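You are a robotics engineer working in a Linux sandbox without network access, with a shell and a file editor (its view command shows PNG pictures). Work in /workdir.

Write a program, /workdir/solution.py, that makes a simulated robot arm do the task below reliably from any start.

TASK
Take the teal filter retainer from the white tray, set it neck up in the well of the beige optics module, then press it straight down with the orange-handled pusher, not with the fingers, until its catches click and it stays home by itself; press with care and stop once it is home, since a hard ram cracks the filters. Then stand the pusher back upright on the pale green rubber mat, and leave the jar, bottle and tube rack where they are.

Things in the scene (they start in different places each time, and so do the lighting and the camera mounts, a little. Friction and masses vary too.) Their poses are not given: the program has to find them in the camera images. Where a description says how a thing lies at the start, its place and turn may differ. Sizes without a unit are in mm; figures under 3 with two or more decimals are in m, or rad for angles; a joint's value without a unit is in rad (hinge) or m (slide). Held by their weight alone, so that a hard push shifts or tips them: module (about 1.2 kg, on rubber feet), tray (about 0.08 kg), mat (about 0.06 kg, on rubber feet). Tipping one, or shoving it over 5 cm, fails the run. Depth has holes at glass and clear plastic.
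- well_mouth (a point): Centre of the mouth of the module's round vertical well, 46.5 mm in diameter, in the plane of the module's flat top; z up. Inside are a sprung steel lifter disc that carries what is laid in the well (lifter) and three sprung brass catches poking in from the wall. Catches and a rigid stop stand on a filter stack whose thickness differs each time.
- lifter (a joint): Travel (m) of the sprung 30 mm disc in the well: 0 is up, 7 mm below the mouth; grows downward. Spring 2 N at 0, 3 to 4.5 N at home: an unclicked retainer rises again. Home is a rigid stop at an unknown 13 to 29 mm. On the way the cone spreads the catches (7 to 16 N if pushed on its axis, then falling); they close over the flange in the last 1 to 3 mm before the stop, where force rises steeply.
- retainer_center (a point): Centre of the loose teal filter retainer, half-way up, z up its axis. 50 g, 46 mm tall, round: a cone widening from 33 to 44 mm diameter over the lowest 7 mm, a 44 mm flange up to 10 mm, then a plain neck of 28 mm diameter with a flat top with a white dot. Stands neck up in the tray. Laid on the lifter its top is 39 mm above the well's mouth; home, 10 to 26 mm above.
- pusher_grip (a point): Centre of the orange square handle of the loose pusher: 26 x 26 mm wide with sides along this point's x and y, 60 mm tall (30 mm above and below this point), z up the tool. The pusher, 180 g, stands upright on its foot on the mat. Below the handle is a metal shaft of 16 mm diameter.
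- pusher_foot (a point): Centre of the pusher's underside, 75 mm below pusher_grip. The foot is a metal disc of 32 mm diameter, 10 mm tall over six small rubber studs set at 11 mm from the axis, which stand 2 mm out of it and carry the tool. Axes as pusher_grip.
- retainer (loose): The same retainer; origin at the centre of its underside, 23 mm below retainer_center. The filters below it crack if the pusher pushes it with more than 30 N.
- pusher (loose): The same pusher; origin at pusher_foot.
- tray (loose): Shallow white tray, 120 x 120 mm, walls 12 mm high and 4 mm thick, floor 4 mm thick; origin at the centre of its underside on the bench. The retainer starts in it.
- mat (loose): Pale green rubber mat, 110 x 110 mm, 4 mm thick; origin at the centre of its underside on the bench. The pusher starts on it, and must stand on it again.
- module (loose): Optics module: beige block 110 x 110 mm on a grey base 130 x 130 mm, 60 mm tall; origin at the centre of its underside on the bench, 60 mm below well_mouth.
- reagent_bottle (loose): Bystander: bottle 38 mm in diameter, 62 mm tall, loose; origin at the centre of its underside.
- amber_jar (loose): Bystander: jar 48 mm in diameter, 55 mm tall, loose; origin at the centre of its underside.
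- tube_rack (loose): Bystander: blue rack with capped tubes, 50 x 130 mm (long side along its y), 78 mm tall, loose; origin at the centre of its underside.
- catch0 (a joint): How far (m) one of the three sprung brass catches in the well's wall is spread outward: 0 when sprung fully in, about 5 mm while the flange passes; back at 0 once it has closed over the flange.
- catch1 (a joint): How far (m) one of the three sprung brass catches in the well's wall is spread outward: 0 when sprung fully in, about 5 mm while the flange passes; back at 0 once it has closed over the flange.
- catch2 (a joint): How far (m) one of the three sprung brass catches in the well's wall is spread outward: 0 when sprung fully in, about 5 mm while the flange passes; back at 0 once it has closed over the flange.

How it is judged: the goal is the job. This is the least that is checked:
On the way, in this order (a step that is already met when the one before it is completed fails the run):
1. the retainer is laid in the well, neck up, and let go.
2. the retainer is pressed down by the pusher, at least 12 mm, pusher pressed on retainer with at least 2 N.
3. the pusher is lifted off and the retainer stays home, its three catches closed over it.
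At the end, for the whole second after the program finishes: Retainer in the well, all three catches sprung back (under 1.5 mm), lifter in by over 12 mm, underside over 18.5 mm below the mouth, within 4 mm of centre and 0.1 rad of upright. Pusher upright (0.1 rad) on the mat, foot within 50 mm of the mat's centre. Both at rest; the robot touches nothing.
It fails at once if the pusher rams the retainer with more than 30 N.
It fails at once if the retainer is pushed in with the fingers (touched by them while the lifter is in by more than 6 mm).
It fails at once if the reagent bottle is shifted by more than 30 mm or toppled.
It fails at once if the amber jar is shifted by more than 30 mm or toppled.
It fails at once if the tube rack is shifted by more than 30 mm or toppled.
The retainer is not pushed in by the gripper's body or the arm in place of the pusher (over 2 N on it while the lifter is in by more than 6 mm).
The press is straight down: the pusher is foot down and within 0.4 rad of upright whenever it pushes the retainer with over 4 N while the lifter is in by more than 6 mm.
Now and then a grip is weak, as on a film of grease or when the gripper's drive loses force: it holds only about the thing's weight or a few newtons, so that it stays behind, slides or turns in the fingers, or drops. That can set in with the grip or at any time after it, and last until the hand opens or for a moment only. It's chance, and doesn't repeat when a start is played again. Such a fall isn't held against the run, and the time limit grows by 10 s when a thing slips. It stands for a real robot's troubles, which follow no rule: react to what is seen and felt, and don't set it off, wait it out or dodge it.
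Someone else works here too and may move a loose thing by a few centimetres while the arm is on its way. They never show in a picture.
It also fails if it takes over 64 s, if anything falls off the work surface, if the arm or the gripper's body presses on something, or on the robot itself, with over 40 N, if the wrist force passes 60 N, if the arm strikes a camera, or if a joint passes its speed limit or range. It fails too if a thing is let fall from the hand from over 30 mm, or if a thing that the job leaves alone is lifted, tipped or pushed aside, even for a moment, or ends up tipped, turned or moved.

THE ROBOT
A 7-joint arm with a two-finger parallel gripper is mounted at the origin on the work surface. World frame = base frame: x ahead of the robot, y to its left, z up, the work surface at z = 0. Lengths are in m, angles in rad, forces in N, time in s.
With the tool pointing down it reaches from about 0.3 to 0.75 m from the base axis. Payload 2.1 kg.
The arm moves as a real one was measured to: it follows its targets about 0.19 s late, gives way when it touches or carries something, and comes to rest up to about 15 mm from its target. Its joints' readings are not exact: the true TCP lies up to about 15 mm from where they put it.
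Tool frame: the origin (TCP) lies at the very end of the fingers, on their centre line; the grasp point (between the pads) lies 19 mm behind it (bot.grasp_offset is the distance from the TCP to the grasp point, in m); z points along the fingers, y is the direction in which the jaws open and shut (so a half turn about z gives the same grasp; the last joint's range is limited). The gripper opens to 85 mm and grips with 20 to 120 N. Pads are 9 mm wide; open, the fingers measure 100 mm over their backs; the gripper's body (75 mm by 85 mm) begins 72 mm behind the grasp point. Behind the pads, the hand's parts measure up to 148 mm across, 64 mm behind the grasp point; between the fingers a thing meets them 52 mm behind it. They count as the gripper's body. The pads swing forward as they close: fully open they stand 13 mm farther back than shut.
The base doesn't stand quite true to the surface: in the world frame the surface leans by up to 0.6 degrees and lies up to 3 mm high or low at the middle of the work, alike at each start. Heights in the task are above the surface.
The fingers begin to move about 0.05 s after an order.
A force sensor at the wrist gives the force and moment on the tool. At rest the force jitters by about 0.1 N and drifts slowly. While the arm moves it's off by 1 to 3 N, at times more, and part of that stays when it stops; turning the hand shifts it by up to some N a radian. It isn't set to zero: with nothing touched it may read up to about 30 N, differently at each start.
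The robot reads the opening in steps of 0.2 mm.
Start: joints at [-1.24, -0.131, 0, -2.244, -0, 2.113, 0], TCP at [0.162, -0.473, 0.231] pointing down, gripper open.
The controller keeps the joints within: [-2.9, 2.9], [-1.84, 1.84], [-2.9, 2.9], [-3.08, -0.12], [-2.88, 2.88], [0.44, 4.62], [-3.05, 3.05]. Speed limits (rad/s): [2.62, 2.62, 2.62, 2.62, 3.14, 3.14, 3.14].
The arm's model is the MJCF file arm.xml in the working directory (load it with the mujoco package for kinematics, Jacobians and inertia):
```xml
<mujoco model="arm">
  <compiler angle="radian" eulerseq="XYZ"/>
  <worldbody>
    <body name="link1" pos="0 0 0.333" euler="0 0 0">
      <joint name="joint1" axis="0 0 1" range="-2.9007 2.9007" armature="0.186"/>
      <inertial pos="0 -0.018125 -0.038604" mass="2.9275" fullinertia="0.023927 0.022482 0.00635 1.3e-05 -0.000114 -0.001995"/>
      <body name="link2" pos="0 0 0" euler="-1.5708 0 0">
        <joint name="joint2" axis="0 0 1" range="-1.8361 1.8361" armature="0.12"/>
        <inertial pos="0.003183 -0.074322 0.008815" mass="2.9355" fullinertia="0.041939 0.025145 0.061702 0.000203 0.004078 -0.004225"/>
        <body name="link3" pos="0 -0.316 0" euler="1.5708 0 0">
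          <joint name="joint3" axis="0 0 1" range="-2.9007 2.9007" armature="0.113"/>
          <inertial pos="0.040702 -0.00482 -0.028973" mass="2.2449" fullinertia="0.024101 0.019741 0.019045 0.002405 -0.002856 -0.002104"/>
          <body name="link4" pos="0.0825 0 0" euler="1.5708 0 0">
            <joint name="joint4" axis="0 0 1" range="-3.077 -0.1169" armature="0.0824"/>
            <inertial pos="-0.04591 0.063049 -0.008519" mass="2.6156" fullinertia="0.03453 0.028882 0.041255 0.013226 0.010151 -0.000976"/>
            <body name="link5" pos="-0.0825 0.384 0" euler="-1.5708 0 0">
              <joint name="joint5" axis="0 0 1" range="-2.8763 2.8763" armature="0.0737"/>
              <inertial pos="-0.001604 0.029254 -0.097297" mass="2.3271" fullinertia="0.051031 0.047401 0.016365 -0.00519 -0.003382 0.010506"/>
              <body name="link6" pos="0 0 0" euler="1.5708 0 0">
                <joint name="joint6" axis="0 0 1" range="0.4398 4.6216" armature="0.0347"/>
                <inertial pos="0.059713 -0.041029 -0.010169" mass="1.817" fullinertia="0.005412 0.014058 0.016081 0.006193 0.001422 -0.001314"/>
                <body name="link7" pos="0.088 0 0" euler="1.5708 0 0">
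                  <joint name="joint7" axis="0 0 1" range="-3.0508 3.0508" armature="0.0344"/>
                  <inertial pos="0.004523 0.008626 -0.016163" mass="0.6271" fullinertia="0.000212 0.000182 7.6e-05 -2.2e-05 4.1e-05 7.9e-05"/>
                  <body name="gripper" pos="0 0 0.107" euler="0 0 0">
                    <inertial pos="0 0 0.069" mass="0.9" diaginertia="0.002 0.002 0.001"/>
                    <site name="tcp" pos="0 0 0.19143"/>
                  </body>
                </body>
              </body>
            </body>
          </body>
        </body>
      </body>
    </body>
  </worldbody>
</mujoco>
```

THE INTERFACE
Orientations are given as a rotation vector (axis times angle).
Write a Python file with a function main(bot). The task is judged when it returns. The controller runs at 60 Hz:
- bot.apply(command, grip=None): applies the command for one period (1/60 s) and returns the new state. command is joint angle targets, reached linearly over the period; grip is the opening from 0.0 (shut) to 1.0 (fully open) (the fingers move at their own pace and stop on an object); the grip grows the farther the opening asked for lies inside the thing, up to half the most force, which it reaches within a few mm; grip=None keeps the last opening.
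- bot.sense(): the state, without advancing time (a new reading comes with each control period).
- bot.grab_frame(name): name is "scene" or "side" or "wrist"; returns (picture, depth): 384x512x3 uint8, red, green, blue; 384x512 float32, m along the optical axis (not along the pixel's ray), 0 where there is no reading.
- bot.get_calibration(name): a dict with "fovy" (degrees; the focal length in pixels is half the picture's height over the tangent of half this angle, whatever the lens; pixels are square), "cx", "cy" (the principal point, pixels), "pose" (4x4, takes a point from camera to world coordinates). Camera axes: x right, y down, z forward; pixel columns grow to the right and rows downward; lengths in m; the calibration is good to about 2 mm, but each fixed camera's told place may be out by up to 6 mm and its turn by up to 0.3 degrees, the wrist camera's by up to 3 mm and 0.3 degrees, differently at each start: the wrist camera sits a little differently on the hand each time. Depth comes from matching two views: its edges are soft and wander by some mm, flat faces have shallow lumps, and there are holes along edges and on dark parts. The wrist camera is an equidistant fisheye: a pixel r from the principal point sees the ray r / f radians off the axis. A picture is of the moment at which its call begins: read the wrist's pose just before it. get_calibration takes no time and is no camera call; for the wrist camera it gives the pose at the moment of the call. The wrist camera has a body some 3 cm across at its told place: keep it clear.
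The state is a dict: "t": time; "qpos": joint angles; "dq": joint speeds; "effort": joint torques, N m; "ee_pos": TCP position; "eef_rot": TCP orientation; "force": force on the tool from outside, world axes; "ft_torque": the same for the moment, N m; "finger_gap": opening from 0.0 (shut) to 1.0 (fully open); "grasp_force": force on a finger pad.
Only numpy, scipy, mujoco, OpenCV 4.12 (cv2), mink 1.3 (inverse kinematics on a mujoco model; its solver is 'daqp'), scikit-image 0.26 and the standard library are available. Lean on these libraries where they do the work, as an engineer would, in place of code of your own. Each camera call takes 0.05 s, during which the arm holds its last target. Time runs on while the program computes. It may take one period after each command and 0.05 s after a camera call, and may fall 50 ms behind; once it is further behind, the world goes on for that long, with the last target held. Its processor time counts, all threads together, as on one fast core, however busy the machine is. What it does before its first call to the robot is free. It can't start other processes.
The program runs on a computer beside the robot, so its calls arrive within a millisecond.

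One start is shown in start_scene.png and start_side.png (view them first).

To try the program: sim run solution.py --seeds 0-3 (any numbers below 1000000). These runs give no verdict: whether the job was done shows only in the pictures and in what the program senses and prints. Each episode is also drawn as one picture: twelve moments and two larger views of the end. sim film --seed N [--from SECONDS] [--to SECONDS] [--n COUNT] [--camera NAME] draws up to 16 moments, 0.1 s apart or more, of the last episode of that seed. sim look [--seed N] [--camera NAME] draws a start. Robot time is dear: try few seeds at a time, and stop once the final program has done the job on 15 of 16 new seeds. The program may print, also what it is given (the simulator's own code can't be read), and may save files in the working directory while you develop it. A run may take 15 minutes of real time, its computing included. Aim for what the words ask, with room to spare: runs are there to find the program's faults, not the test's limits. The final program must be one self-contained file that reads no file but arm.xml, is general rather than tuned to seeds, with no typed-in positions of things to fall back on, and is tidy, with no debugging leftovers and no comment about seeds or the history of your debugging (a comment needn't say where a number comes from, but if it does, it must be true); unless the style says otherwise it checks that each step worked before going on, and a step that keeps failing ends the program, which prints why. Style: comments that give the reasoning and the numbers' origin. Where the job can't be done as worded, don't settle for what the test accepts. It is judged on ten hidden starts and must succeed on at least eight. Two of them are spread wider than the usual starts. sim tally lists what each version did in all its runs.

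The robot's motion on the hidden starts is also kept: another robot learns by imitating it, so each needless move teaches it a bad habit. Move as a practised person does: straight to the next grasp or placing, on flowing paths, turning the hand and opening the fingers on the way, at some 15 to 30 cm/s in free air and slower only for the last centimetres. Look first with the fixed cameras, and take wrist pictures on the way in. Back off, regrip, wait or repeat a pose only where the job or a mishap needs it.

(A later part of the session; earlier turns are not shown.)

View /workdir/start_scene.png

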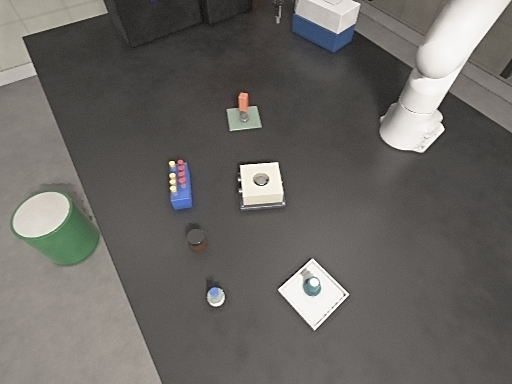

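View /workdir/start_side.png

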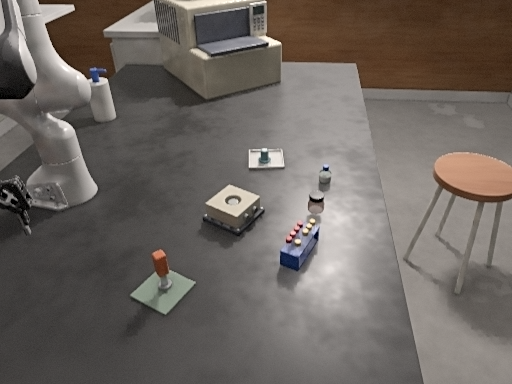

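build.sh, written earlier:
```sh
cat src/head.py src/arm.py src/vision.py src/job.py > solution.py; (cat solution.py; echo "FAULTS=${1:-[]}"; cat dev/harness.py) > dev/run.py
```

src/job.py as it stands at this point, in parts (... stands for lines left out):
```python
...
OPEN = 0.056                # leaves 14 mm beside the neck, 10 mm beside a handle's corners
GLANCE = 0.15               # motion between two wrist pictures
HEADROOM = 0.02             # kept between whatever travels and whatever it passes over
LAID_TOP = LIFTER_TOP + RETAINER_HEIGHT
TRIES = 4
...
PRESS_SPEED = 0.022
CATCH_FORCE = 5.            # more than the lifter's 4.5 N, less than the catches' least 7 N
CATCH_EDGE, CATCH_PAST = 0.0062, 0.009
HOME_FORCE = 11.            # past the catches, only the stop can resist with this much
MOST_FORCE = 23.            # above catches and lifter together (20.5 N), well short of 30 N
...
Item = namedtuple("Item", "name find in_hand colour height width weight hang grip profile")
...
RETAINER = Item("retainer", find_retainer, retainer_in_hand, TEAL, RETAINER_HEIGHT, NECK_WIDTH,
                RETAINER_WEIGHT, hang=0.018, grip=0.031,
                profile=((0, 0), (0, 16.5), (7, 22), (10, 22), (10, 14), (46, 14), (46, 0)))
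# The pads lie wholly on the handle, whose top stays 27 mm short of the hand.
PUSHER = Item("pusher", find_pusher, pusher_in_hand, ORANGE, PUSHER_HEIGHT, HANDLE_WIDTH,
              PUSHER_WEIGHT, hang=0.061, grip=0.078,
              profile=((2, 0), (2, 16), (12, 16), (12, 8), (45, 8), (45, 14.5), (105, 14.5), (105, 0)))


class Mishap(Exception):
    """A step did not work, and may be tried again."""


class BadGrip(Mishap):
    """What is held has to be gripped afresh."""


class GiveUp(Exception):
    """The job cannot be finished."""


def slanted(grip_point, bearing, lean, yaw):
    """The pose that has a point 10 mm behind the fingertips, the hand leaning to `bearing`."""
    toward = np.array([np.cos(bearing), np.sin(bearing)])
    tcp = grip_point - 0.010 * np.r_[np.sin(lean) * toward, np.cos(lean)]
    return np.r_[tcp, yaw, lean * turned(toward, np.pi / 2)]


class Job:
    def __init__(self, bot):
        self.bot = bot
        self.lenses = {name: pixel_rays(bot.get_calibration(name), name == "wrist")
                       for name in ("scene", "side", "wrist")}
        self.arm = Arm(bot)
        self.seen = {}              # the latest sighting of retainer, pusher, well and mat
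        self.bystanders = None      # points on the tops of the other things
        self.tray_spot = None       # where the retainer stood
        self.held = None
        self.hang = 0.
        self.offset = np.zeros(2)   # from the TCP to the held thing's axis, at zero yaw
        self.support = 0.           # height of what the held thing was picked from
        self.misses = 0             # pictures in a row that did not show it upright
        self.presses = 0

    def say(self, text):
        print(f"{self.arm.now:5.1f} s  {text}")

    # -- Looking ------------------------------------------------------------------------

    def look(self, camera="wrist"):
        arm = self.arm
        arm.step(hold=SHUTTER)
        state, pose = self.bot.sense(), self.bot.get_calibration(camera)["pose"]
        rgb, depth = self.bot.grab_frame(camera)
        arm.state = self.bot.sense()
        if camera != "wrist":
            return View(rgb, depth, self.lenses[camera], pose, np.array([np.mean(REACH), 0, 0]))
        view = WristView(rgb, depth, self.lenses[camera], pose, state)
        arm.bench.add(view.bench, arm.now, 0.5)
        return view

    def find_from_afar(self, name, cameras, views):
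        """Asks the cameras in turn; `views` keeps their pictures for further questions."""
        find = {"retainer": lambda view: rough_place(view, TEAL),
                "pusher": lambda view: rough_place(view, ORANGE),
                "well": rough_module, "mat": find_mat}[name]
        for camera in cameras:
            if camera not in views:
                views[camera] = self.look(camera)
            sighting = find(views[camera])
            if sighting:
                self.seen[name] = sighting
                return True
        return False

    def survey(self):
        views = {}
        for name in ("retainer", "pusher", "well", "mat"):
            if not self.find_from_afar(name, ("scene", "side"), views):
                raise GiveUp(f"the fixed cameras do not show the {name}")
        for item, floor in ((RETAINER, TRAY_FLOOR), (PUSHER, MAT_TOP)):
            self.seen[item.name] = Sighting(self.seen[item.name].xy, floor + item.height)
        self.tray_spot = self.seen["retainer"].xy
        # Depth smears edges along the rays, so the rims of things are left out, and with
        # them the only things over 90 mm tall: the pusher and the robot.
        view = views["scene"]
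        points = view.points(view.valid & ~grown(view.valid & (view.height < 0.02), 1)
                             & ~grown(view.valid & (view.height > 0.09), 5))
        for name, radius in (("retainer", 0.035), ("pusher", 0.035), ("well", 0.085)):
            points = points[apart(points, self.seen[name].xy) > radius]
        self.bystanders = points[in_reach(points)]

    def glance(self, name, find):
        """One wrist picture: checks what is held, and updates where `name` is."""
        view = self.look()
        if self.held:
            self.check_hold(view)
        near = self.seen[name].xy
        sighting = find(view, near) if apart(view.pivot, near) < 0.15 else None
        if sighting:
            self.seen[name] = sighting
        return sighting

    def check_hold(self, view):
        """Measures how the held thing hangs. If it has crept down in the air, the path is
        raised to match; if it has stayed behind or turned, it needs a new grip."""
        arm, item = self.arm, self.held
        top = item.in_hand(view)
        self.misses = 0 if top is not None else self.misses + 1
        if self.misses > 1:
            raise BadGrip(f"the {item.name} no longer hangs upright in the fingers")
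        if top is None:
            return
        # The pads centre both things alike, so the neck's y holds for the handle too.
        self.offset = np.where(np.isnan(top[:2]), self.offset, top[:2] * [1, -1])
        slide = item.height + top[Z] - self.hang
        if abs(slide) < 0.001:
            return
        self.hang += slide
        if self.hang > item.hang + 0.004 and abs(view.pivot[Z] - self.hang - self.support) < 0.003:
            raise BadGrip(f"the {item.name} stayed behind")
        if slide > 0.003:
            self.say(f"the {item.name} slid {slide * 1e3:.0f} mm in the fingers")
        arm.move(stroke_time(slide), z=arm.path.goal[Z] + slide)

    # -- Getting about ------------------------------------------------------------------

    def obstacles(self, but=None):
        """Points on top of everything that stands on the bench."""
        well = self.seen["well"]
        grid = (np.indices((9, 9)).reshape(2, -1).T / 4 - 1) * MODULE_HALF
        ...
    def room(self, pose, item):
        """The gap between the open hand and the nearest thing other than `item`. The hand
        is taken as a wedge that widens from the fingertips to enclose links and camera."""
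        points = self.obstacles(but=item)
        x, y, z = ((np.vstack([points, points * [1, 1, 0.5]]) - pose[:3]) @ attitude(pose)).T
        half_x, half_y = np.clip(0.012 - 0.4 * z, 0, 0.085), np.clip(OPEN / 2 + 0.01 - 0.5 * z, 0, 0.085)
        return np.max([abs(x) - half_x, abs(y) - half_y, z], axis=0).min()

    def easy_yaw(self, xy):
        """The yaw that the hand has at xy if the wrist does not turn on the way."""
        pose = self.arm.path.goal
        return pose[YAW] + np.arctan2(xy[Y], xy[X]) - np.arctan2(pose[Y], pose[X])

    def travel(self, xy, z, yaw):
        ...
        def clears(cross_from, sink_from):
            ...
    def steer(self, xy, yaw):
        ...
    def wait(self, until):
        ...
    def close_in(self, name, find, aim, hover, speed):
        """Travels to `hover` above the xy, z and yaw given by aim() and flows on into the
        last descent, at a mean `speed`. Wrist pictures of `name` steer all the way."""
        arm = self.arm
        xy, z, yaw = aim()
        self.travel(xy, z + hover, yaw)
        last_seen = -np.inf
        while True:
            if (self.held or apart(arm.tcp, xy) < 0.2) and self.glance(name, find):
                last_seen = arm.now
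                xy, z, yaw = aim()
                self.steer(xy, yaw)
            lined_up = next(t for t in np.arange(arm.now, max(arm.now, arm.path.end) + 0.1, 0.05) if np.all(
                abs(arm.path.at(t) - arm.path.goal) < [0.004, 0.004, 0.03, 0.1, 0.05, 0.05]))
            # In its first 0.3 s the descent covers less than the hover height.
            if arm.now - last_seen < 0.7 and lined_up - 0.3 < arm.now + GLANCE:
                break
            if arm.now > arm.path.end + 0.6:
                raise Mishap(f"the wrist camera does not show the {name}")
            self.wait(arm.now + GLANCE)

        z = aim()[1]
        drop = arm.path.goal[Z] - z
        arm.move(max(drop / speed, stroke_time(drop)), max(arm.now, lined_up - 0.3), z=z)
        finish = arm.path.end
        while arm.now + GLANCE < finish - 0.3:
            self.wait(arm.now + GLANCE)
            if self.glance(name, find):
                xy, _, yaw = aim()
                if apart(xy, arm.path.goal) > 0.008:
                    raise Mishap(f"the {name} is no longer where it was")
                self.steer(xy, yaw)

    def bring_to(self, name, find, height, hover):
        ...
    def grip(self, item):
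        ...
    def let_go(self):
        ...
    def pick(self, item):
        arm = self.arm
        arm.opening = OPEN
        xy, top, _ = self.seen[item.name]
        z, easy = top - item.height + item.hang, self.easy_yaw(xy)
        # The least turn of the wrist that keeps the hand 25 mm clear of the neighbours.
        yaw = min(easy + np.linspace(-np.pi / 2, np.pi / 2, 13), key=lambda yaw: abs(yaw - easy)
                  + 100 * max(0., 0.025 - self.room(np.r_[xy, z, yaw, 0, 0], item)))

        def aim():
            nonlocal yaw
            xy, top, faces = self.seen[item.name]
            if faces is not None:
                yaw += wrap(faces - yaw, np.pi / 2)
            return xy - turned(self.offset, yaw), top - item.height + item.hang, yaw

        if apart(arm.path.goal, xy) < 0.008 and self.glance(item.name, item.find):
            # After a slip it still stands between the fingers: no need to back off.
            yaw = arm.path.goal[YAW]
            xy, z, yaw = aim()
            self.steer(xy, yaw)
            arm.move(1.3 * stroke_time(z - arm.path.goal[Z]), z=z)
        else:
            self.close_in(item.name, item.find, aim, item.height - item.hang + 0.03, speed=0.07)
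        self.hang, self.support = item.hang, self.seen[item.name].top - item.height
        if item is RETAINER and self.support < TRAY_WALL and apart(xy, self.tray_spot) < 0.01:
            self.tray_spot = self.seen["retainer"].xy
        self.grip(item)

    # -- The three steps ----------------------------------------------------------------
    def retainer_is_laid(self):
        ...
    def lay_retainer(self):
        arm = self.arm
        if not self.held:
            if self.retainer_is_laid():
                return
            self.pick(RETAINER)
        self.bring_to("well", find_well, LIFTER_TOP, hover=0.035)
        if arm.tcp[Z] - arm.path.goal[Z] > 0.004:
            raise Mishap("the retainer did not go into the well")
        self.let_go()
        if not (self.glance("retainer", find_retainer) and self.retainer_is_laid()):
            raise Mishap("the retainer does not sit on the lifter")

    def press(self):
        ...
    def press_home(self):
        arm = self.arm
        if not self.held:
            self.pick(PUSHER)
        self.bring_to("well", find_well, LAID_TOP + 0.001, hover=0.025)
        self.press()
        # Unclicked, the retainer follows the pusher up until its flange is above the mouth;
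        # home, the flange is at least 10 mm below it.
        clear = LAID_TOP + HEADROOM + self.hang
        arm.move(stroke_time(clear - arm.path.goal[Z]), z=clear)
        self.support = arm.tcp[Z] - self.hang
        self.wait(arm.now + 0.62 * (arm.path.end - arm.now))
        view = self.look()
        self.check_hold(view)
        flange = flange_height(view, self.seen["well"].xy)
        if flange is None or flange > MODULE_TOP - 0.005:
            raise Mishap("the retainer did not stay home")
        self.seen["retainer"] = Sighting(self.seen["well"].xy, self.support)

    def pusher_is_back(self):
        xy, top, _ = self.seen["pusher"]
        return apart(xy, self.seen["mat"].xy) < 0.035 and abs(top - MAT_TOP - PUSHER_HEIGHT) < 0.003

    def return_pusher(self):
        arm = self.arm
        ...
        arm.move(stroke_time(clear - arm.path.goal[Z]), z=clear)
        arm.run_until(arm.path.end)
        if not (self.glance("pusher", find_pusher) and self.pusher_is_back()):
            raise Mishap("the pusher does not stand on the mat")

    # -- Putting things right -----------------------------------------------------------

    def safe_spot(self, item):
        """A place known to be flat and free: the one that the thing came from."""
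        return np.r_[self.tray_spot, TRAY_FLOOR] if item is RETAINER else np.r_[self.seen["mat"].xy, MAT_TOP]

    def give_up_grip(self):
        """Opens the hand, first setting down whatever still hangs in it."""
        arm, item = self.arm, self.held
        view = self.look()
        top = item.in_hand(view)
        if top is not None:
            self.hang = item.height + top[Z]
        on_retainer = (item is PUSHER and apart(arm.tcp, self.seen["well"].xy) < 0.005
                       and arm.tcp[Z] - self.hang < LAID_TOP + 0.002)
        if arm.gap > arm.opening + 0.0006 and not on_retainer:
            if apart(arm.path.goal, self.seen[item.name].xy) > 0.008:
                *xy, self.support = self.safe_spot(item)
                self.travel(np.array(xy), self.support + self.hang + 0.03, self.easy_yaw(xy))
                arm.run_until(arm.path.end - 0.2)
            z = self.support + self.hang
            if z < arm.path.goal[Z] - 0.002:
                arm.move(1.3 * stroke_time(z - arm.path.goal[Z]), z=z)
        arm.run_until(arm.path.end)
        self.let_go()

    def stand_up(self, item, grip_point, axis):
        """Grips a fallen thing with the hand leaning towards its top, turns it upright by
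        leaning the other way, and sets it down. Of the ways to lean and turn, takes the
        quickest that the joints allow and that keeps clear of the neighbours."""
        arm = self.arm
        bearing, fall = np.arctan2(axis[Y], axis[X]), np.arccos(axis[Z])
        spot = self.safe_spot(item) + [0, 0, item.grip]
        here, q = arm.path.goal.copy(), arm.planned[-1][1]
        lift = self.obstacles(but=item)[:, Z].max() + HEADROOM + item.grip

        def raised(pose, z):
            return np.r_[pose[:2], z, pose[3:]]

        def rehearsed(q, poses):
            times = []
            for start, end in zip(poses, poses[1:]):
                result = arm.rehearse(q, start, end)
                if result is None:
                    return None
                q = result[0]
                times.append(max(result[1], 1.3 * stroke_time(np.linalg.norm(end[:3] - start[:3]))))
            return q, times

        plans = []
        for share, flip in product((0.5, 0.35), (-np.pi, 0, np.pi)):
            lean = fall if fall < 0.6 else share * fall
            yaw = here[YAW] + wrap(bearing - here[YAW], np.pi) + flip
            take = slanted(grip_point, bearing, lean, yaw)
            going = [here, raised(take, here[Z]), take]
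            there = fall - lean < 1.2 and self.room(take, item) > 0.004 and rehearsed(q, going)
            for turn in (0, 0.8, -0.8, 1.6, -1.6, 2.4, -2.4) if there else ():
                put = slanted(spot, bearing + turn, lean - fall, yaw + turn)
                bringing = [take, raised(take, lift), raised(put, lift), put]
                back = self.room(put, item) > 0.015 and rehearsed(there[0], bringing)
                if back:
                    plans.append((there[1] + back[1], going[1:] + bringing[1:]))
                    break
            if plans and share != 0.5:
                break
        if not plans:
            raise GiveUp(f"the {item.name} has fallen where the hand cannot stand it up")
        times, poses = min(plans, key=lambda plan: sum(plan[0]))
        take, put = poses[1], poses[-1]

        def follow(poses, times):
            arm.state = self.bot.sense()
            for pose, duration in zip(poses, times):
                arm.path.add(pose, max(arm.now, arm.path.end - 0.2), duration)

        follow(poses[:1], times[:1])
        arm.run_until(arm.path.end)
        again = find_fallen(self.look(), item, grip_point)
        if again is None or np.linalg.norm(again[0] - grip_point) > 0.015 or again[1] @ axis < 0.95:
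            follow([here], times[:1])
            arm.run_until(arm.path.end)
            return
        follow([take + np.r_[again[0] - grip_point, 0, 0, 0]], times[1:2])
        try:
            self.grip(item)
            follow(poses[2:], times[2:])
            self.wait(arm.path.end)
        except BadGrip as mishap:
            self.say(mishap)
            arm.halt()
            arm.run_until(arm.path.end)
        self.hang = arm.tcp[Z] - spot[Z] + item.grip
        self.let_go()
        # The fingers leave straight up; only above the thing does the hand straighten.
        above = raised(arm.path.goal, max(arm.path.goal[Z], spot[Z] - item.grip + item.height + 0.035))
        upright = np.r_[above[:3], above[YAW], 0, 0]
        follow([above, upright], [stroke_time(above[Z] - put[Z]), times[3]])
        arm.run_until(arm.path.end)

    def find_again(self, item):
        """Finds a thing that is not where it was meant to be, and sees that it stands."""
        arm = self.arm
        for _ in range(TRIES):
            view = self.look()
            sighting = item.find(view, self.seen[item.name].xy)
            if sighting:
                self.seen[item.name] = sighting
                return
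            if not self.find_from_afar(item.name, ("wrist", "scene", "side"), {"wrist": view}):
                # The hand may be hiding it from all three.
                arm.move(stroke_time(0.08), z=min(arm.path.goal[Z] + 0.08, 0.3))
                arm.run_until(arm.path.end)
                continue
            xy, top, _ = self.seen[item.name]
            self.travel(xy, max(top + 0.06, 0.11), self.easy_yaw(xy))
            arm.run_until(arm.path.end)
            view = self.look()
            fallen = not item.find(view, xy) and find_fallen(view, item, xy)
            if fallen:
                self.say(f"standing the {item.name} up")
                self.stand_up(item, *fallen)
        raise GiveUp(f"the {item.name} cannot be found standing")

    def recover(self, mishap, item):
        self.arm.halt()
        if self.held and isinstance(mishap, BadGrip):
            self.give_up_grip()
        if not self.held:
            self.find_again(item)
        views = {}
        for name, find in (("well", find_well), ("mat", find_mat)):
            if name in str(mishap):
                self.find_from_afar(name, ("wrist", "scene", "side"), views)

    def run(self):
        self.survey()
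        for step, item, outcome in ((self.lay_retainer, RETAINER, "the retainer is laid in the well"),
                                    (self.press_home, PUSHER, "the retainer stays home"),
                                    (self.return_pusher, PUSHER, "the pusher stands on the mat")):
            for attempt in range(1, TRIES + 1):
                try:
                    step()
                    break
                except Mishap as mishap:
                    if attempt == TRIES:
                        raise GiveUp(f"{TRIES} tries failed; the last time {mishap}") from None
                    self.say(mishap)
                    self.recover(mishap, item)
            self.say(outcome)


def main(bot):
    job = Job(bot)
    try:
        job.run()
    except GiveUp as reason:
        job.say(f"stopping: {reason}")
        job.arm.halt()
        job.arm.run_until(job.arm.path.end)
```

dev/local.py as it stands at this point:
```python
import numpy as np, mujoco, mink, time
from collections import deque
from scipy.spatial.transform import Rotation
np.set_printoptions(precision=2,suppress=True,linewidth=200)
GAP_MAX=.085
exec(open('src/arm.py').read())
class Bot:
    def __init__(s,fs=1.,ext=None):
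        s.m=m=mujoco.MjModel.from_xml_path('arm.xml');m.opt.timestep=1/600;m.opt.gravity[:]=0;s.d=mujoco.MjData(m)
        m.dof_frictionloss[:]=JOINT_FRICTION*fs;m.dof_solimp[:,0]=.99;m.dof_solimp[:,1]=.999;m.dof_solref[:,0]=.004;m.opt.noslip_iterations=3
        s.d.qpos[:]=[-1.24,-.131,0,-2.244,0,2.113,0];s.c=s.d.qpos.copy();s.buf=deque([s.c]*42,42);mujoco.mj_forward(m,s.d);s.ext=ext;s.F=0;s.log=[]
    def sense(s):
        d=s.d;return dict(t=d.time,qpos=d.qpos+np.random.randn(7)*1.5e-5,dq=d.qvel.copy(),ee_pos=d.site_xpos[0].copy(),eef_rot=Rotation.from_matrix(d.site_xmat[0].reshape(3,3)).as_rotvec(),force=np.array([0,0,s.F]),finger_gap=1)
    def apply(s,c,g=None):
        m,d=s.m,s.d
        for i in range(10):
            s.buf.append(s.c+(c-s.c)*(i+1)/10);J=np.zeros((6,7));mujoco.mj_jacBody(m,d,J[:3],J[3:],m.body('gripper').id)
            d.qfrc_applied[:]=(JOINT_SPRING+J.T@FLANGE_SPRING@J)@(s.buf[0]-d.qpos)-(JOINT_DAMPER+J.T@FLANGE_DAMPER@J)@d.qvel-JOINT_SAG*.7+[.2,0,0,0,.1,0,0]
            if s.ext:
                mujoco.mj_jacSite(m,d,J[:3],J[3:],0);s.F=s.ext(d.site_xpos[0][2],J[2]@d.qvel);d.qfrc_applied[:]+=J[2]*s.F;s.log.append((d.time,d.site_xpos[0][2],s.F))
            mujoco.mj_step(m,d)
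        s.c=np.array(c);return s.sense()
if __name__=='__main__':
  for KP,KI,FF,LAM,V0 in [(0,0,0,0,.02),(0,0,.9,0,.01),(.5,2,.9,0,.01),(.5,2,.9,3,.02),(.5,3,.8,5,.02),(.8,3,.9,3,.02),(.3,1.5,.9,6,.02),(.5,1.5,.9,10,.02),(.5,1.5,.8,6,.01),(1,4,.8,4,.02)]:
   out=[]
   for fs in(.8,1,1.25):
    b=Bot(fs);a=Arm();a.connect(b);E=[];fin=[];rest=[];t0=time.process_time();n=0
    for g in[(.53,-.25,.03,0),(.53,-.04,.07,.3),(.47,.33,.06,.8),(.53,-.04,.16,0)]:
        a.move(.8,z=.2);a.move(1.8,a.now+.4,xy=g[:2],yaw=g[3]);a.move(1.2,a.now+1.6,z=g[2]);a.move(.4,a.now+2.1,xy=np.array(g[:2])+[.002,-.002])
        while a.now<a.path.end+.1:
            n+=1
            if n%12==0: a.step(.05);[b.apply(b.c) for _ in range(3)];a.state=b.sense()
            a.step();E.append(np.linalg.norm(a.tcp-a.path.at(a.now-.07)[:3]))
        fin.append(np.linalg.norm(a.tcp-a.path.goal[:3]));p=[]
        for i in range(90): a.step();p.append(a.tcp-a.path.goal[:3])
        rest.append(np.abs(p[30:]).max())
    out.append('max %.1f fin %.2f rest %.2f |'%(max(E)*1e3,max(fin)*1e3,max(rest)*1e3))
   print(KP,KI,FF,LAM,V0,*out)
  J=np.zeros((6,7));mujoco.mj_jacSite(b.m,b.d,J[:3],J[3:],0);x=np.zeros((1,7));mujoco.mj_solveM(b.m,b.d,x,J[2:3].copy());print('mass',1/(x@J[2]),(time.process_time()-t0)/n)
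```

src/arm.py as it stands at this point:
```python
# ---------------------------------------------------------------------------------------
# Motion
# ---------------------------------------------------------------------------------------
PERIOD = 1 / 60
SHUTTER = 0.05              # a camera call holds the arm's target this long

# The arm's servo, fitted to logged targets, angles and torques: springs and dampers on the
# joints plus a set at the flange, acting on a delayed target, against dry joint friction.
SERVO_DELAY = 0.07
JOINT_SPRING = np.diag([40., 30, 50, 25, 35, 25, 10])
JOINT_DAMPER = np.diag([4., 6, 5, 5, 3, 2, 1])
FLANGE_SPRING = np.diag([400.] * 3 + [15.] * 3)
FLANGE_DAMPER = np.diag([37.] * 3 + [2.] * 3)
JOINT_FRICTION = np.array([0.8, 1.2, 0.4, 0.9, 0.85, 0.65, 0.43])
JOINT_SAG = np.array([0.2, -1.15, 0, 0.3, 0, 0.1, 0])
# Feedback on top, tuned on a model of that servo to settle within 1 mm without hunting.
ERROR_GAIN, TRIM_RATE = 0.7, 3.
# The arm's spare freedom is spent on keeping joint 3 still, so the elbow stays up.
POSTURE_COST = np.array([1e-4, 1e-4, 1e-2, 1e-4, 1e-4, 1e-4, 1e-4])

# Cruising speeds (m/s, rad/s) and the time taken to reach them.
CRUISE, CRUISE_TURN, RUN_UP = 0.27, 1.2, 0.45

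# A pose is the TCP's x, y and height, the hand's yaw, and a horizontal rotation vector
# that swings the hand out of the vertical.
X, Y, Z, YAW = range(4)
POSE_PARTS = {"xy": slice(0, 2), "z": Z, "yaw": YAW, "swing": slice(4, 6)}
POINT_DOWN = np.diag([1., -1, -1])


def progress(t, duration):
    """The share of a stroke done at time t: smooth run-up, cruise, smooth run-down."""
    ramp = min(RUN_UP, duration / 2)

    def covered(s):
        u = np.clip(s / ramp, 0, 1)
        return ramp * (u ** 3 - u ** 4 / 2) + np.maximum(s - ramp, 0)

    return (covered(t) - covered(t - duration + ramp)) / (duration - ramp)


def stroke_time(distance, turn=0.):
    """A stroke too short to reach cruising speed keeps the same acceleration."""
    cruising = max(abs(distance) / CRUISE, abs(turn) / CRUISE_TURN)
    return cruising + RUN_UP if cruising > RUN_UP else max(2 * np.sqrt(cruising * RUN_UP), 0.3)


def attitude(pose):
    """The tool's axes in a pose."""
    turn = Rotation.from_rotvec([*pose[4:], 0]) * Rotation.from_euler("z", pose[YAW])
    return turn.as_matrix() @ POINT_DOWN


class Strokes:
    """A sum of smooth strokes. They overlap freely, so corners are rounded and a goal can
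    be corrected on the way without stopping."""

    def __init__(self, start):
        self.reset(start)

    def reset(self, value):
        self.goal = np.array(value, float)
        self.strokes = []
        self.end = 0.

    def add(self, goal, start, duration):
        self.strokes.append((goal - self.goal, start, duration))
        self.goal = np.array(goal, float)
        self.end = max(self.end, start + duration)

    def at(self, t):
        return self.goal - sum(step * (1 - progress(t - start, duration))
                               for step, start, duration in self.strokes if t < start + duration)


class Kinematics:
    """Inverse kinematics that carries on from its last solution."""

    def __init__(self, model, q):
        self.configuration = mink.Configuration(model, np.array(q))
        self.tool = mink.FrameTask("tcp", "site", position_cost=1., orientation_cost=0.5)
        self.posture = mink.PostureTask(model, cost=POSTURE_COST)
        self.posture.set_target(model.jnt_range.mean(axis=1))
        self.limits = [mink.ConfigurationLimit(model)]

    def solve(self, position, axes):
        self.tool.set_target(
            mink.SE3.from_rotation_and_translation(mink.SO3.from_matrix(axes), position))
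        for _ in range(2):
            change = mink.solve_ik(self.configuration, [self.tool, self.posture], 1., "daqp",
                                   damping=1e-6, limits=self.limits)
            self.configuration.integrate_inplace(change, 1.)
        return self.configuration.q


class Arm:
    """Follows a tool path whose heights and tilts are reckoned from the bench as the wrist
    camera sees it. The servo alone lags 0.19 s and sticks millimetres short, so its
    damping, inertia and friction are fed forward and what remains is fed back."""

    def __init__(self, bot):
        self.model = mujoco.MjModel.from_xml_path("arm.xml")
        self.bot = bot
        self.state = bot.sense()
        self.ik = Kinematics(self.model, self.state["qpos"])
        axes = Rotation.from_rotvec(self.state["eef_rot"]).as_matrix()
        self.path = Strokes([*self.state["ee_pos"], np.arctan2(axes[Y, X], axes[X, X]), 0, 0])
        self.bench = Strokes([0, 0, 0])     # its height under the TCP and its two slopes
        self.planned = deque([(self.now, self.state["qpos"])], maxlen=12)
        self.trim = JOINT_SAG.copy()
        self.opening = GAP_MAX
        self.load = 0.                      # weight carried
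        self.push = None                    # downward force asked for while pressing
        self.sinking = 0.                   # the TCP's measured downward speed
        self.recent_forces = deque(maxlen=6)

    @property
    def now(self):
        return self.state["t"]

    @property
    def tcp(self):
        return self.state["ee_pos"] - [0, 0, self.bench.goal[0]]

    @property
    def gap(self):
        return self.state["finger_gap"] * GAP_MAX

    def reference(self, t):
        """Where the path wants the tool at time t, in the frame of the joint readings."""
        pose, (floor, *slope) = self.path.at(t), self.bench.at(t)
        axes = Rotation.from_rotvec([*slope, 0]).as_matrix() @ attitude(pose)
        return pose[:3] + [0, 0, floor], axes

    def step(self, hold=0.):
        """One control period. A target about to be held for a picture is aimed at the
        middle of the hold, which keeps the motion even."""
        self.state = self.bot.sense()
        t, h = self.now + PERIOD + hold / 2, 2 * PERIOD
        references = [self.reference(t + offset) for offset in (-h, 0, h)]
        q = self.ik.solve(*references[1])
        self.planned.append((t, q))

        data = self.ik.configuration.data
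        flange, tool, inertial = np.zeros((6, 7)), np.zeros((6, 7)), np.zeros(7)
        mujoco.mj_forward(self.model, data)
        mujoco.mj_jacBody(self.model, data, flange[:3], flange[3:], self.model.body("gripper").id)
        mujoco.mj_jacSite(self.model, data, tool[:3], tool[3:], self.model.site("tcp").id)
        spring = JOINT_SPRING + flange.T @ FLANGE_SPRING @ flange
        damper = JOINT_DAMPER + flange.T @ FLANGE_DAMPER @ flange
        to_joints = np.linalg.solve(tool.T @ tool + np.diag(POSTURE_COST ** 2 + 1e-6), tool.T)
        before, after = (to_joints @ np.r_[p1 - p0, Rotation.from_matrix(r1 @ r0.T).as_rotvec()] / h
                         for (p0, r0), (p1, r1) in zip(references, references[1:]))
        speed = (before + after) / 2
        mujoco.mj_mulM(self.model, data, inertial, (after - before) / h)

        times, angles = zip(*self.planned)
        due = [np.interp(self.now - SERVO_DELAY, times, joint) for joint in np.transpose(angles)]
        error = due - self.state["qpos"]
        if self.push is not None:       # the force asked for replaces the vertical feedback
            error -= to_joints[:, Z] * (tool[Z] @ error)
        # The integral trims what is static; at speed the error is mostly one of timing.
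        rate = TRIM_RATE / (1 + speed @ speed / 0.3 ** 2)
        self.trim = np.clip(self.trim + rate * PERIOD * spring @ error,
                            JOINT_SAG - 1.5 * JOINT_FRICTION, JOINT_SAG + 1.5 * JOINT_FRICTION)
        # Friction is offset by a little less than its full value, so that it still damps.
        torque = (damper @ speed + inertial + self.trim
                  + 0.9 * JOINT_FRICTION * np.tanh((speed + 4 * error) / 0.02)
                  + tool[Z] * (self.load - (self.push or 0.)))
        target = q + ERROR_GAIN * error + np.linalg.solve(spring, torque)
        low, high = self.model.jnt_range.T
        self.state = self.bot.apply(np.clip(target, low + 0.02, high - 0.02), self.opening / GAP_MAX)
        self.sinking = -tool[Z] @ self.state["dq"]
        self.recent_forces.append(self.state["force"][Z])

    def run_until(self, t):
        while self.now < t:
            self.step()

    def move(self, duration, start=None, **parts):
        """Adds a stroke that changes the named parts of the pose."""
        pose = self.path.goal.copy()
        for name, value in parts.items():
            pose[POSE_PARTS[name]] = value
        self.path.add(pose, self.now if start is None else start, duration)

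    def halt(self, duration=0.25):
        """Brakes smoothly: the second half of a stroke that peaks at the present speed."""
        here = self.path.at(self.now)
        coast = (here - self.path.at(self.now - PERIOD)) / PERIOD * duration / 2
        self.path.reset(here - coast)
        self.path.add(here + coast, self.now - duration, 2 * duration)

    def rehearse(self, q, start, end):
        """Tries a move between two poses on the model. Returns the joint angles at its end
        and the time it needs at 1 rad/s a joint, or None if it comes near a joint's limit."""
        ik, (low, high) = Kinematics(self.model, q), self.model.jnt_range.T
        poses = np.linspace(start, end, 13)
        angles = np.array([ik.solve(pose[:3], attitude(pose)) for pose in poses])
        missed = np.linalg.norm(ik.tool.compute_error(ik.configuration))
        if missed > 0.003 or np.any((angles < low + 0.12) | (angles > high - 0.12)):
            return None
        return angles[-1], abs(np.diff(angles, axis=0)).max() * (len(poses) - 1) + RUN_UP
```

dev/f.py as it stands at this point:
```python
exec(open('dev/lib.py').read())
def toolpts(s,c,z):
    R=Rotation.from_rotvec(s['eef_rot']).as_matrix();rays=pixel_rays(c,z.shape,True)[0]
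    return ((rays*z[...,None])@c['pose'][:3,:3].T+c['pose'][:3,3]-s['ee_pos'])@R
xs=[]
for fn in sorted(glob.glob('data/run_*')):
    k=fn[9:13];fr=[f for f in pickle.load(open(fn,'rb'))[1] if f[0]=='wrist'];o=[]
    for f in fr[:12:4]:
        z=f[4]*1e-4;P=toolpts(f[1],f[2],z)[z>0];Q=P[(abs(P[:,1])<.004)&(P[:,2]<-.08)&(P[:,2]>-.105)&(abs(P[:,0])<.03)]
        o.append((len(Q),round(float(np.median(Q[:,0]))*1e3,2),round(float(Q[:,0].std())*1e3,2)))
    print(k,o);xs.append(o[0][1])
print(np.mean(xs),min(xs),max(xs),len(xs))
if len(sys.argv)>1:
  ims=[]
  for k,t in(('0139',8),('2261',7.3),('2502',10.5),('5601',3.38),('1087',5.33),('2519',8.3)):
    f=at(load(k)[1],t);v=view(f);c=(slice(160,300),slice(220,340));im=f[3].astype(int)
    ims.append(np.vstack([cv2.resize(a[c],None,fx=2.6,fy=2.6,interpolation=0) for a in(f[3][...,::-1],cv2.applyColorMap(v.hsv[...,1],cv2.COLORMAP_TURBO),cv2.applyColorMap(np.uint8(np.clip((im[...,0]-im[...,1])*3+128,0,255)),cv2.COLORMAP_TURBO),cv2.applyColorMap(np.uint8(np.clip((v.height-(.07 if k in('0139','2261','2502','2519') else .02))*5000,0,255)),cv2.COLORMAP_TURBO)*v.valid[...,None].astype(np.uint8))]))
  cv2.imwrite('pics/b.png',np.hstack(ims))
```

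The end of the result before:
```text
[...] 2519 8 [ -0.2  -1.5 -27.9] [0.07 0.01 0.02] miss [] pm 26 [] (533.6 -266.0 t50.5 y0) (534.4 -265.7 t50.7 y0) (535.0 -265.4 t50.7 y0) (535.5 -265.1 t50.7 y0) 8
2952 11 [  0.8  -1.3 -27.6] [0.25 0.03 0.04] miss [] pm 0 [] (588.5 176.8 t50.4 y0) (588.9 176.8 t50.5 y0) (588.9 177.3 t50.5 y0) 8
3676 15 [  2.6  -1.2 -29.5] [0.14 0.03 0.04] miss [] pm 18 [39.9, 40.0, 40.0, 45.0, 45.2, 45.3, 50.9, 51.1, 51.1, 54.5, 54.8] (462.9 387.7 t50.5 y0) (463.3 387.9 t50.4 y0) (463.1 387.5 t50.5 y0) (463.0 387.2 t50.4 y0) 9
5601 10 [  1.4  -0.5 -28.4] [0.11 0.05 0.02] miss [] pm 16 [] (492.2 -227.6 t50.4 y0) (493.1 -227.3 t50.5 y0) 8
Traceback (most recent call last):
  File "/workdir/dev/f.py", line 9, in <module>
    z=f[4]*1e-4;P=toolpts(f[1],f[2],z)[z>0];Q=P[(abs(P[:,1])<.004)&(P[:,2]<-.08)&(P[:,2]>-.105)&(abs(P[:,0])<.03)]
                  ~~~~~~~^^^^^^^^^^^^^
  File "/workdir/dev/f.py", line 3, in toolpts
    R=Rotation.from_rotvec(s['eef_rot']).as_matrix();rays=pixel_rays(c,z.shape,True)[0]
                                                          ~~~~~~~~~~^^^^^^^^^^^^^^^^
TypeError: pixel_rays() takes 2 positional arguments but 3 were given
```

```bash
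cd /workdir; sed -i 's/pixel_rays(c,z.shape,True)/pixel_rays(c,True)/' dev/f.py; python dev/f.py | tail -1; python - <<'E'
s=open('src/job.py').read()
def rep(a,b,n=1):
    global s
    assert s.count(a)>=1,a
    s=s.replace(a,b)
def between(a,b,new):
    global s
    i=s.index(a);j=s.index(b,i);s=s[:i]+new+s[j:]
rep('''    """A step did not work, and may be tried again."""
''','''    """A step did not work, and may be tried again."""


class Astray(Mishap):
    """Something is not where it was last seen."""

    def __init__(self, name):
        super().__init__(f"the {name} is not where it was last seen")
        self.name = name
''')
rep('raise Mishap(f"the wrist camera does not show the {name}")','raise Astray(name)')
rep('raise Mishap(f"the {name} is no longer where it was")','raise Astray(name)')
rep('self.support = 0.           # height of what the held thing was picked from','self.rest = None            # where the held thing last stood')
between('        slide = item.height + top[Z]','    # -- Getting about','''        slide = item.height + top[Z] - self.hang
        if abs(slide) < 0.001:
            return
        self.hang += slide
        if self.hang > item.height - 0.003:
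            raise BadGrip(f"the {item.name} slipped from the pads")
        if self.hang > item.hang + 0.004 and abs(view.pivot[Z] - self.hang - self.rest[Z]) < 0.003:
            raise BadGrip(f"the {item.name} stayed behind")
        if slide > 0.003:
            self.say(f"the {item.name} slid {slide * 1e3:.0f} mm in the fingers")
        arm.move(stroke_time(slide), z=arm.path.goal[Z] + slide)

''')
between('    def room(','    def easy_yaw','')
rep('''def slanted(''','''def room(pose, points):
    """The gap between the open hand in a pose and the nearest of some points on things' tops."""
    x, y, z = ((np.vstack([points, points * [1, 1, 0.5]]) - pose[:3]) @ attitude(pose)).T
    behind, half_x, half_y = HAND_OUTLINE
    return np.max([abs(x) - np.interp(-z, behind, half_x), abs(y) - np.interp(-z, behind, half_y), z],
                  axis=0).min()


def raised(pose, z):
    return np.r_[pose[:2], z, pose[3:]]


def slanted(''')
rep('TRIES = 4\n','''TRIES = 4
# The hand's half-sizes along tool x and y, by distance behind the fingertips: pads, links,
# body and wrist camera, from the task description and the hand's own depth picture.
HAND_OUTLINE = np.array([[0, 25, 45, 85, 91, 140, 150],
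                         [7, 14, 21, 21, 38, 38, 85],
                         [38, 45, 55, 74, 74, 74, 74]]) / 1e3
''')
rep('''        yaw = min(easy + np.linspace(-np.pi / 2, np.pi / 2, 13), key=lambda yaw: abs(yaw - easy)
                  + 100 * max(0., 0.025 - self.room(np.r_[xy, z, yaw, 0, 0], item)))
''','''        neighbours = self.obstacles(but=item)
        yaw = min(easy + np.linspace(-np.pi / 2, np.pi / 2, 13), key=lambda yaw: abs(yaw - easy)
                  + 100 * max(0., 0.025 - room(np.r_[xy, z, yaw, 0, 0], neighbours)))
''')
between('        self.hang, self.support = item.hang','        self.grip(item)\n\n    # -- The three','''        xy, top, _ = self.seen[item.name]
        self.hang, self.rest = item.hang, np.r_[xy, top - item.height]
''')
rep('''        self.tray_spot = self.seen["retainer"].xy
''','')
rep('''            self.pick(RETAINER)
''','''            self.pick(RETAINER)
''')
rep('''        self.hang, self.rest = item.hang, np.r_[xy, top - item.height]
''','''        self.hang, self.rest = item.hang, np.r_[xy, top - item.height]
        self.first_rest.setdefault(item.name, self.rest)
''')
rep('self.tray_spot = None       # where the retainer stood','self.first_rest = {}        # where each thing was first picked up')
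rep('''        self.press()
''','''        self.rest = np.r_[self.seen["well"].xy, LAID_TOP]
        self.press()
        self.rest[Z] = arm.tcp[Z] - self.hang
''')
between('        # Unclicked, the retainer follows','    def pusher_is_back','''        # Unclicked, the retainer follows the pusher up until its flange is above the mouth.
        # Home, the flange stays at least 10 mm below it, and 36 mm below where the foot stopped.
        clear = LAID_TOP + HEADROOM + self.hang
        arm.move(stroke_time(clear - arm.path.goal[Z]), z=clear)
        arm.run_until(arm.now + 0.62 * (arm.path.end - arm.now))
        flange = flange_height(self.look(), self.seen["well"].xy)
        if flange is None or flange > min(MODULE_TOP - 0.006, self.rest[Z] - 0.030 + self.slack()):
            raise Mishap("the retainer did not stay home")
        self.seen["retainer"] = Sighting(self.seen["well"].xy, self.rest[Z])

'''.replace("min(MODULE_TOP - 0.006, self.rest[Z] - 0.030 + self.slack())","MODULE_TOP - 0.006 or self.rest[Z] > MODULE_TOP + 0.029").replace("stays at least 10 mm below it, and 36 mm below where the foot stopped.","stays at least 10 mm below it and the top at most 26 mm above."))
between('    def safe_spot','def main(bot)','''    def safe_spot(self, item):
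        """A place known to be flat and free: the middle of the mat, or the spot in the tray."""
        if item is PUSHER:
            return np.r_[self.seen["mat"].xy, MAT_TOP]
        return self.first_rest.get(item.name, np.r_[self.seen[item.name].xy, TRAY_FLOOR])

    def give_up_grip(self):
        """Opens the hand, first setting down whatever still hangs in it."""
        arm, item = self.arm, self.held
        top = item.in_hand(self.look())
        if top is not None:
            self.hang = item.height + top[Z]
        if arm.gap > arm.opening + 0.0006:      # the pads have not closed on nothing
            if apart(arm.path.goal, self.rest) > 0.012 and arm.tcp[Z] - self.hang > self.rest[Z] + 0.003:
                self.rest = self.safe_spot(item)
                self.travel(self.rest[:2], self.rest[Z] + self.hang + 0.03, self.easy_yaw(self.rest))
                arm.run_until(arm.path.end - 0.2)
            drop = arm.path.goal[Z] - self.hang - self.rest[Z]
            if drop > 0.002:
                arm.move(1.3 * stroke_time(drop), z=arm.path.goal[Z] - drop)
                arm.run_until(arm.path.end)
        self.let_go()
        # After a slide in the press, the hand has sunk too far to see the handle's top.
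        sunk = self.rest[Z] + item.hang - arm.path.goal[Z]
        if sunk > 0.003:
            arm.move(1.3 * stroke_time(sunk), z=arm.path.goal[Z] + sunk)
            arm.run_until(arm.path.end)

    def righting_moves(self, item, grip_point, axis, clutter):
        """Pairs of poses to take a fallen thing in and to put it down in, best first.

        Gripped with the hand leaning towards its top, it comes upright when the hand leans
        the other way. If something is in the way of that, it is first laid down elsewhere."""
        bearing, fall = np.arctan2(axis[Y], axis[X]), np.arccos(axis[Z])
        easy = np.arctan2(grip_point[Y], grip_point[X])
        yaws = sorted(easy + wrap(bearing + np.array([0, np.pi]) - easy, 2 * np.pi),
                      key=lambda yaw: abs(yaw - self.arm.path.goal[YAW]))
        turns = np.array([0, 1, -1, 2, -2, 3, -3, 4, -4]) * np.pi / 4
        spot = self.safe_spot(item) + [0, 0, item.grip]
        leans = [fall] if fall < 0.6 else [lean for lean in (0.8, 0.55, 0.4) if fall - lean < 1.25]
        for lean, yaw, turn in product(leans, yaws, turns):
            yield (slanted(grip_point, bearing, lean, yaw),
                   slanted(spot, bearing + turn, lean - fall, yaw + turn))
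        for turn, distance, way in product(turns, (0.05, 0.1), np.arange(8) * np.pi / 4):
            # 19 mm up, the neck's axis and the handle's are just clear of the bench.
            aside = np.r_[grip_point[:2] + turned(np.array([distance, 0]), way), 0.019]
            if (apart(clutter, aside).min() > 0.8 * item.height + 0.01
                    and room(slanted(aside, bearing + turn, 0.8, bearing + turn), clutter) > 0.015):
                for yaw in yaws:
                    yield slanted(grip_point, bearing, 0, yaw), slanted(aside, 0, 0, yaw + turn)

    def plan_righting(self, item, grip_point, axis, view):
        """The first righting move that keeps clear of the neighbours and that the joints
        allow, as poses and the time for each: above, take, lift, across, put."""
        arm = self.arm
        # What the wrist camera sees now adds the tray's walls and anything that has moved.
        seen = view.points(view.valid & ~grown(view.fingers, 4)
                           & ~grown(view.valid & (view.height < MAT_TOP + 0.003), 2))[::10]
        along = np.clip((seen - grip_point) @ axis, -item.grip, item.height - item.grip)
        seen = seen[(apart(seen, grip_point + np.outer(along, axis)) > 0.026) & (seen[:, Z] < 0.11)]
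        clutter = np.vstack([self.obstacles(but=item), seen])
        here, lift = arm.path.goal, clutter[:, Z].max() + HEADROOM + item.grip
        for take, put in self.righting_moves(item, grip_point, axis, clutter):
            if room(take, clutter) < 0.002 or room(put, clutter) < 0.01:
                continue
            poses = [here, raised(take, here[Z]), take, raised(take, lift), raised(put, lift), put]
            q, times = arm.planned[-1][1], []
            for start, end in zip(poses, poses[1:]):
                q, duration = arm.rehearse(q, start, end)
                if q is None:
                    break
                times.append(max(duration, 1.3 * stroke_time(np.linalg.norm(end[:3] - start[:3]))))
            else:
                return poses[1:], times
        raise GiveUp(f"the {item.name} has fallen where the hand cannot stand it up")

    def follow(self, poses, times):
        """Runs through poses, rounding the corners a little."""
        arm = self.arm
        arm.step()
        for pose, duration in zip(poses, times):
            arm.path.add(pose, max(arm.now, arm.path.end - 0.2), duration)
        self.wait(arm.path.end)

    def right(self, item, grip_point, axis, view):
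        """Stands a fallen thing up, or lays it where that can be done."""
        arm = self.arm
        (above, take, *onward), times = self.plan_righting(item, grip_point, axis, view)
        self.follow([above], times)
        # Leaning shifts the joint readings' error, and a round thing may have rolled on.
        again = find_fallen(self.look(), item, grip_point)
        if again and np.linalg.norm(again[0] - grip_point) < 0.015 and again[1] @ axis > 0.95:
            shift = np.r_[again[0] - grip_point, 0, 0, 0]
            self.follow([take + shift], times[1:])
            try:
                self.grip(item)
                self.follow([onward[0] + shift, *onward[1:]], times[2:])
            except BadGrip as mishap:
                self.say(mishap)
                arm.halt()
                arm.run_until(arm.path.end)
            self.let_go()
            self.seen[item.name] = Sighting(arm.tcp[:2], item.height)
        # The fingers leave straight up; only above the thing does the hand straighten.
        start = arm.path.goal
        above = raised(start, max(start[Z], above[Z], item.height + 0.04))
        upright = np.r_[above[:4], 0, 0]
        _, duration = arm.rehearse(arm.planned[-1][1], above, upright)
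        self.follow([above, upright], [stroke_time(above[Z] - start[Z]), duration])

    def find_again(self, item):
        """Finds a thing that is not where it was meant to be, and sees that it stands."""
        arm = self.arm
        for _ in range(TRIES + 1):
            view = self.look()
            sighting = item.find(view, self.seen[item.name].xy)
            if sighting:
                self.seen[item.name] = sighting
                return
            if not self.find_from_afar(item.name, ("wrist", "scene", "side"), {"wrist": view}):
                # The hand may be hiding it from all three.
                arm.move(stroke_time(0.08), z=min(arm.path.goal[Z] + 0.08, 0.3))
                arm.run_until(arm.path.end)
                continue
            xy, top, _ = self.seen[item.name]
            self.travel(xy, max(top + 0.04, 0.11), self.easy_yaw(xy))
            arm.run_until(arm.path.end)
            view = self.look()
            fallen = not item.find(view, xy) and find_fallen(view, item, xy)
            if fallen:
                self.say(f"the {item.name} has fallen over")
                self.right(item, *fallen, view)
        raise GiveUp(f"the {item.name} cannot be found standing")

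    def recover(self, mishap, item):
        """Brings things to a state from which the step can start again."""
        self.arm.halt()
        self.arm.run_until(self.arm.path.end)
        if self.held and isinstance(mishap, BadGrip):
            self.give_up_grip()
        if not self.held:
            self.find_again(item)
        elif isinstance(mishap, Astray):
            self.find_from_afar(mishap.name, ("scene", "side", "wrist"), {})

    def run(self):
        self.survey()
        for step, item, outcome in ((self.lay_retainer, RETAINER, "the retainer is laid in the well"),
                                    (self.press_home, PUSHER, "the retainer stays home"),
                                    (self.return_pusher, PUSHER, "the pusher stands on the mat")):
            for attempt in range(1, TRIES + 1):
                try:
                    step()
                    break
                except Mishap as mishap:
                    if attempt == TRIES:
                        raise GiveUp(f"{TRIES} tries failed; the last time {mishap}") from None
                    self.say(mishap)
                    self.recover(mishap, item)
            self.say(outcome)


''')
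open('src/job.py','w').write(s)
s=open('src/arm.py').read()
between('    def rehearse','\n\n\n','''    def rehearse(self, q, start, end):
        """Tries a move between two poses on the model. Returns the joint angles at its end,
        or None if it comes near a joint's limit, and its time at 1.2 rad/s a joint."""
        ik, (low, high) = Kinematics(self.model, q), self.model.jnt_range.T
        poses = np.linspace(start, end, 13)
        angles = np.array([ik.solve(pose[:3], attitude(pose)) for pose in poses])
        duration = abs(np.diff(angles, axis=0)).max() * (len(poses) - 1) / 1.2 + RUN_UP
        missed = np.linalg.norm(ik.tool.compute_error(ik.configuration)) > 0.003
        cramped = np.any((angles < low + 0.12) | (angles > high - 0.12))
        return None if missed or cramped else angles[-1], duration''')
open('src/arm.py','w').write(s)
E
sh build.sh "[('press','pusher',.5),('stay2','pusher',0.05)]"; sim run dev/run.py --seeds 11
sh build.sh "[('drop','retainer',.9)]"; sim run dev/run.py --seeds 13
sh build.sh "[('drop','pusher',.9)]"; sim run dev/run.py --seeds 14-15
```

```text
-11.372499999999999 -14.48 -9.68 16
seed 11: ran (25.8 s, 0.07 s of it while the program computed)
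  peaks (forces smoothed over 0.04 s; joint_speed as a share of its limit): {'wrist_N': 10.65, 'joint_speed': 0.33}
  printed:
      8.1 s  the retainer is laid in the well
     13.2 INJECT press pusher
     14.6 s  the pusher slid up in the fingers
     19.5 INJECT stay2 pusher
     19.9 s  the retainer stays home
     20.0 s  the pusher stayed behind
     24.4 s  the pusher stands on the mat
    PRESS 4.2s max 13.1 catch 13.1 top 12.1
    LOG 3676
seed 11 drawn, picture: /workdir/pics/film_30_11.png
1 run
seed 13: ran (7.24 s, 0.17 s of it while the program computed)
  peaks (forces smoothed over 0.04 s; joint_speed as a share of its limit): {'wrist_N': 4.5, 'joint_speed': 0.24}; upsets: ['module was moved 32 mm at 4.0 s']
  printed:
      4.2 INJECT drop retainer
      4.4 s  the retainer slipped from the pads
      5.7 s  the retainer has fallen over
      5.7 s  stopping: the retainer has fallen where the hand cannot stand it up
    LOG 1261
seed 13 drawn, picture: /workdir/pics/film_31_13.png
1 run
seed 14: ran (33.77 s, 0.37 s of it while the program computed)
  peaks (forces smoothed over 0.04 s; joint_speed as a share of its limit): {'wrist_N': 9.81, 'joint_speed': 0.41}
  printed:
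      6.7 s  the retainer is laid in the well
     10.4 INJECT drop pusher
     10.7 s  the pusher slipped from the pads
     12.2 s  the pusher has fallen over
     29.6 s  the retainer stays home
     32.4 s  the pusher stands on the mat
    PRESS 2.1s max 12.3 catch 12.3 top 13.9
    LOG 2952
seed 15: ran (23.37 s, 0.52 s of it while the program computed)
  peaks (forces smoothed over 0.04 s; joint_speed as a share of its limit): {'wrist_N': 4.9, 'joint_speed': 0.39}
  printed:
      6.6 s  the retainer is laid in the well
     10.9 INJECT drop pusher
     11.2 s  the pusher slipped from the pads
     12.9 s  the pusher has fallen over
     21.8 s  the pusher has fallen over
     21.8 s  stopping: the pusher has fallen where the hand cannot stand it up
    LOG 1064
seed 14 drawn, picture: /workdir/pics/film_33_14.png
seed 15 drawn, picture: /workdir/pics/film_33_15.png
2 run
```

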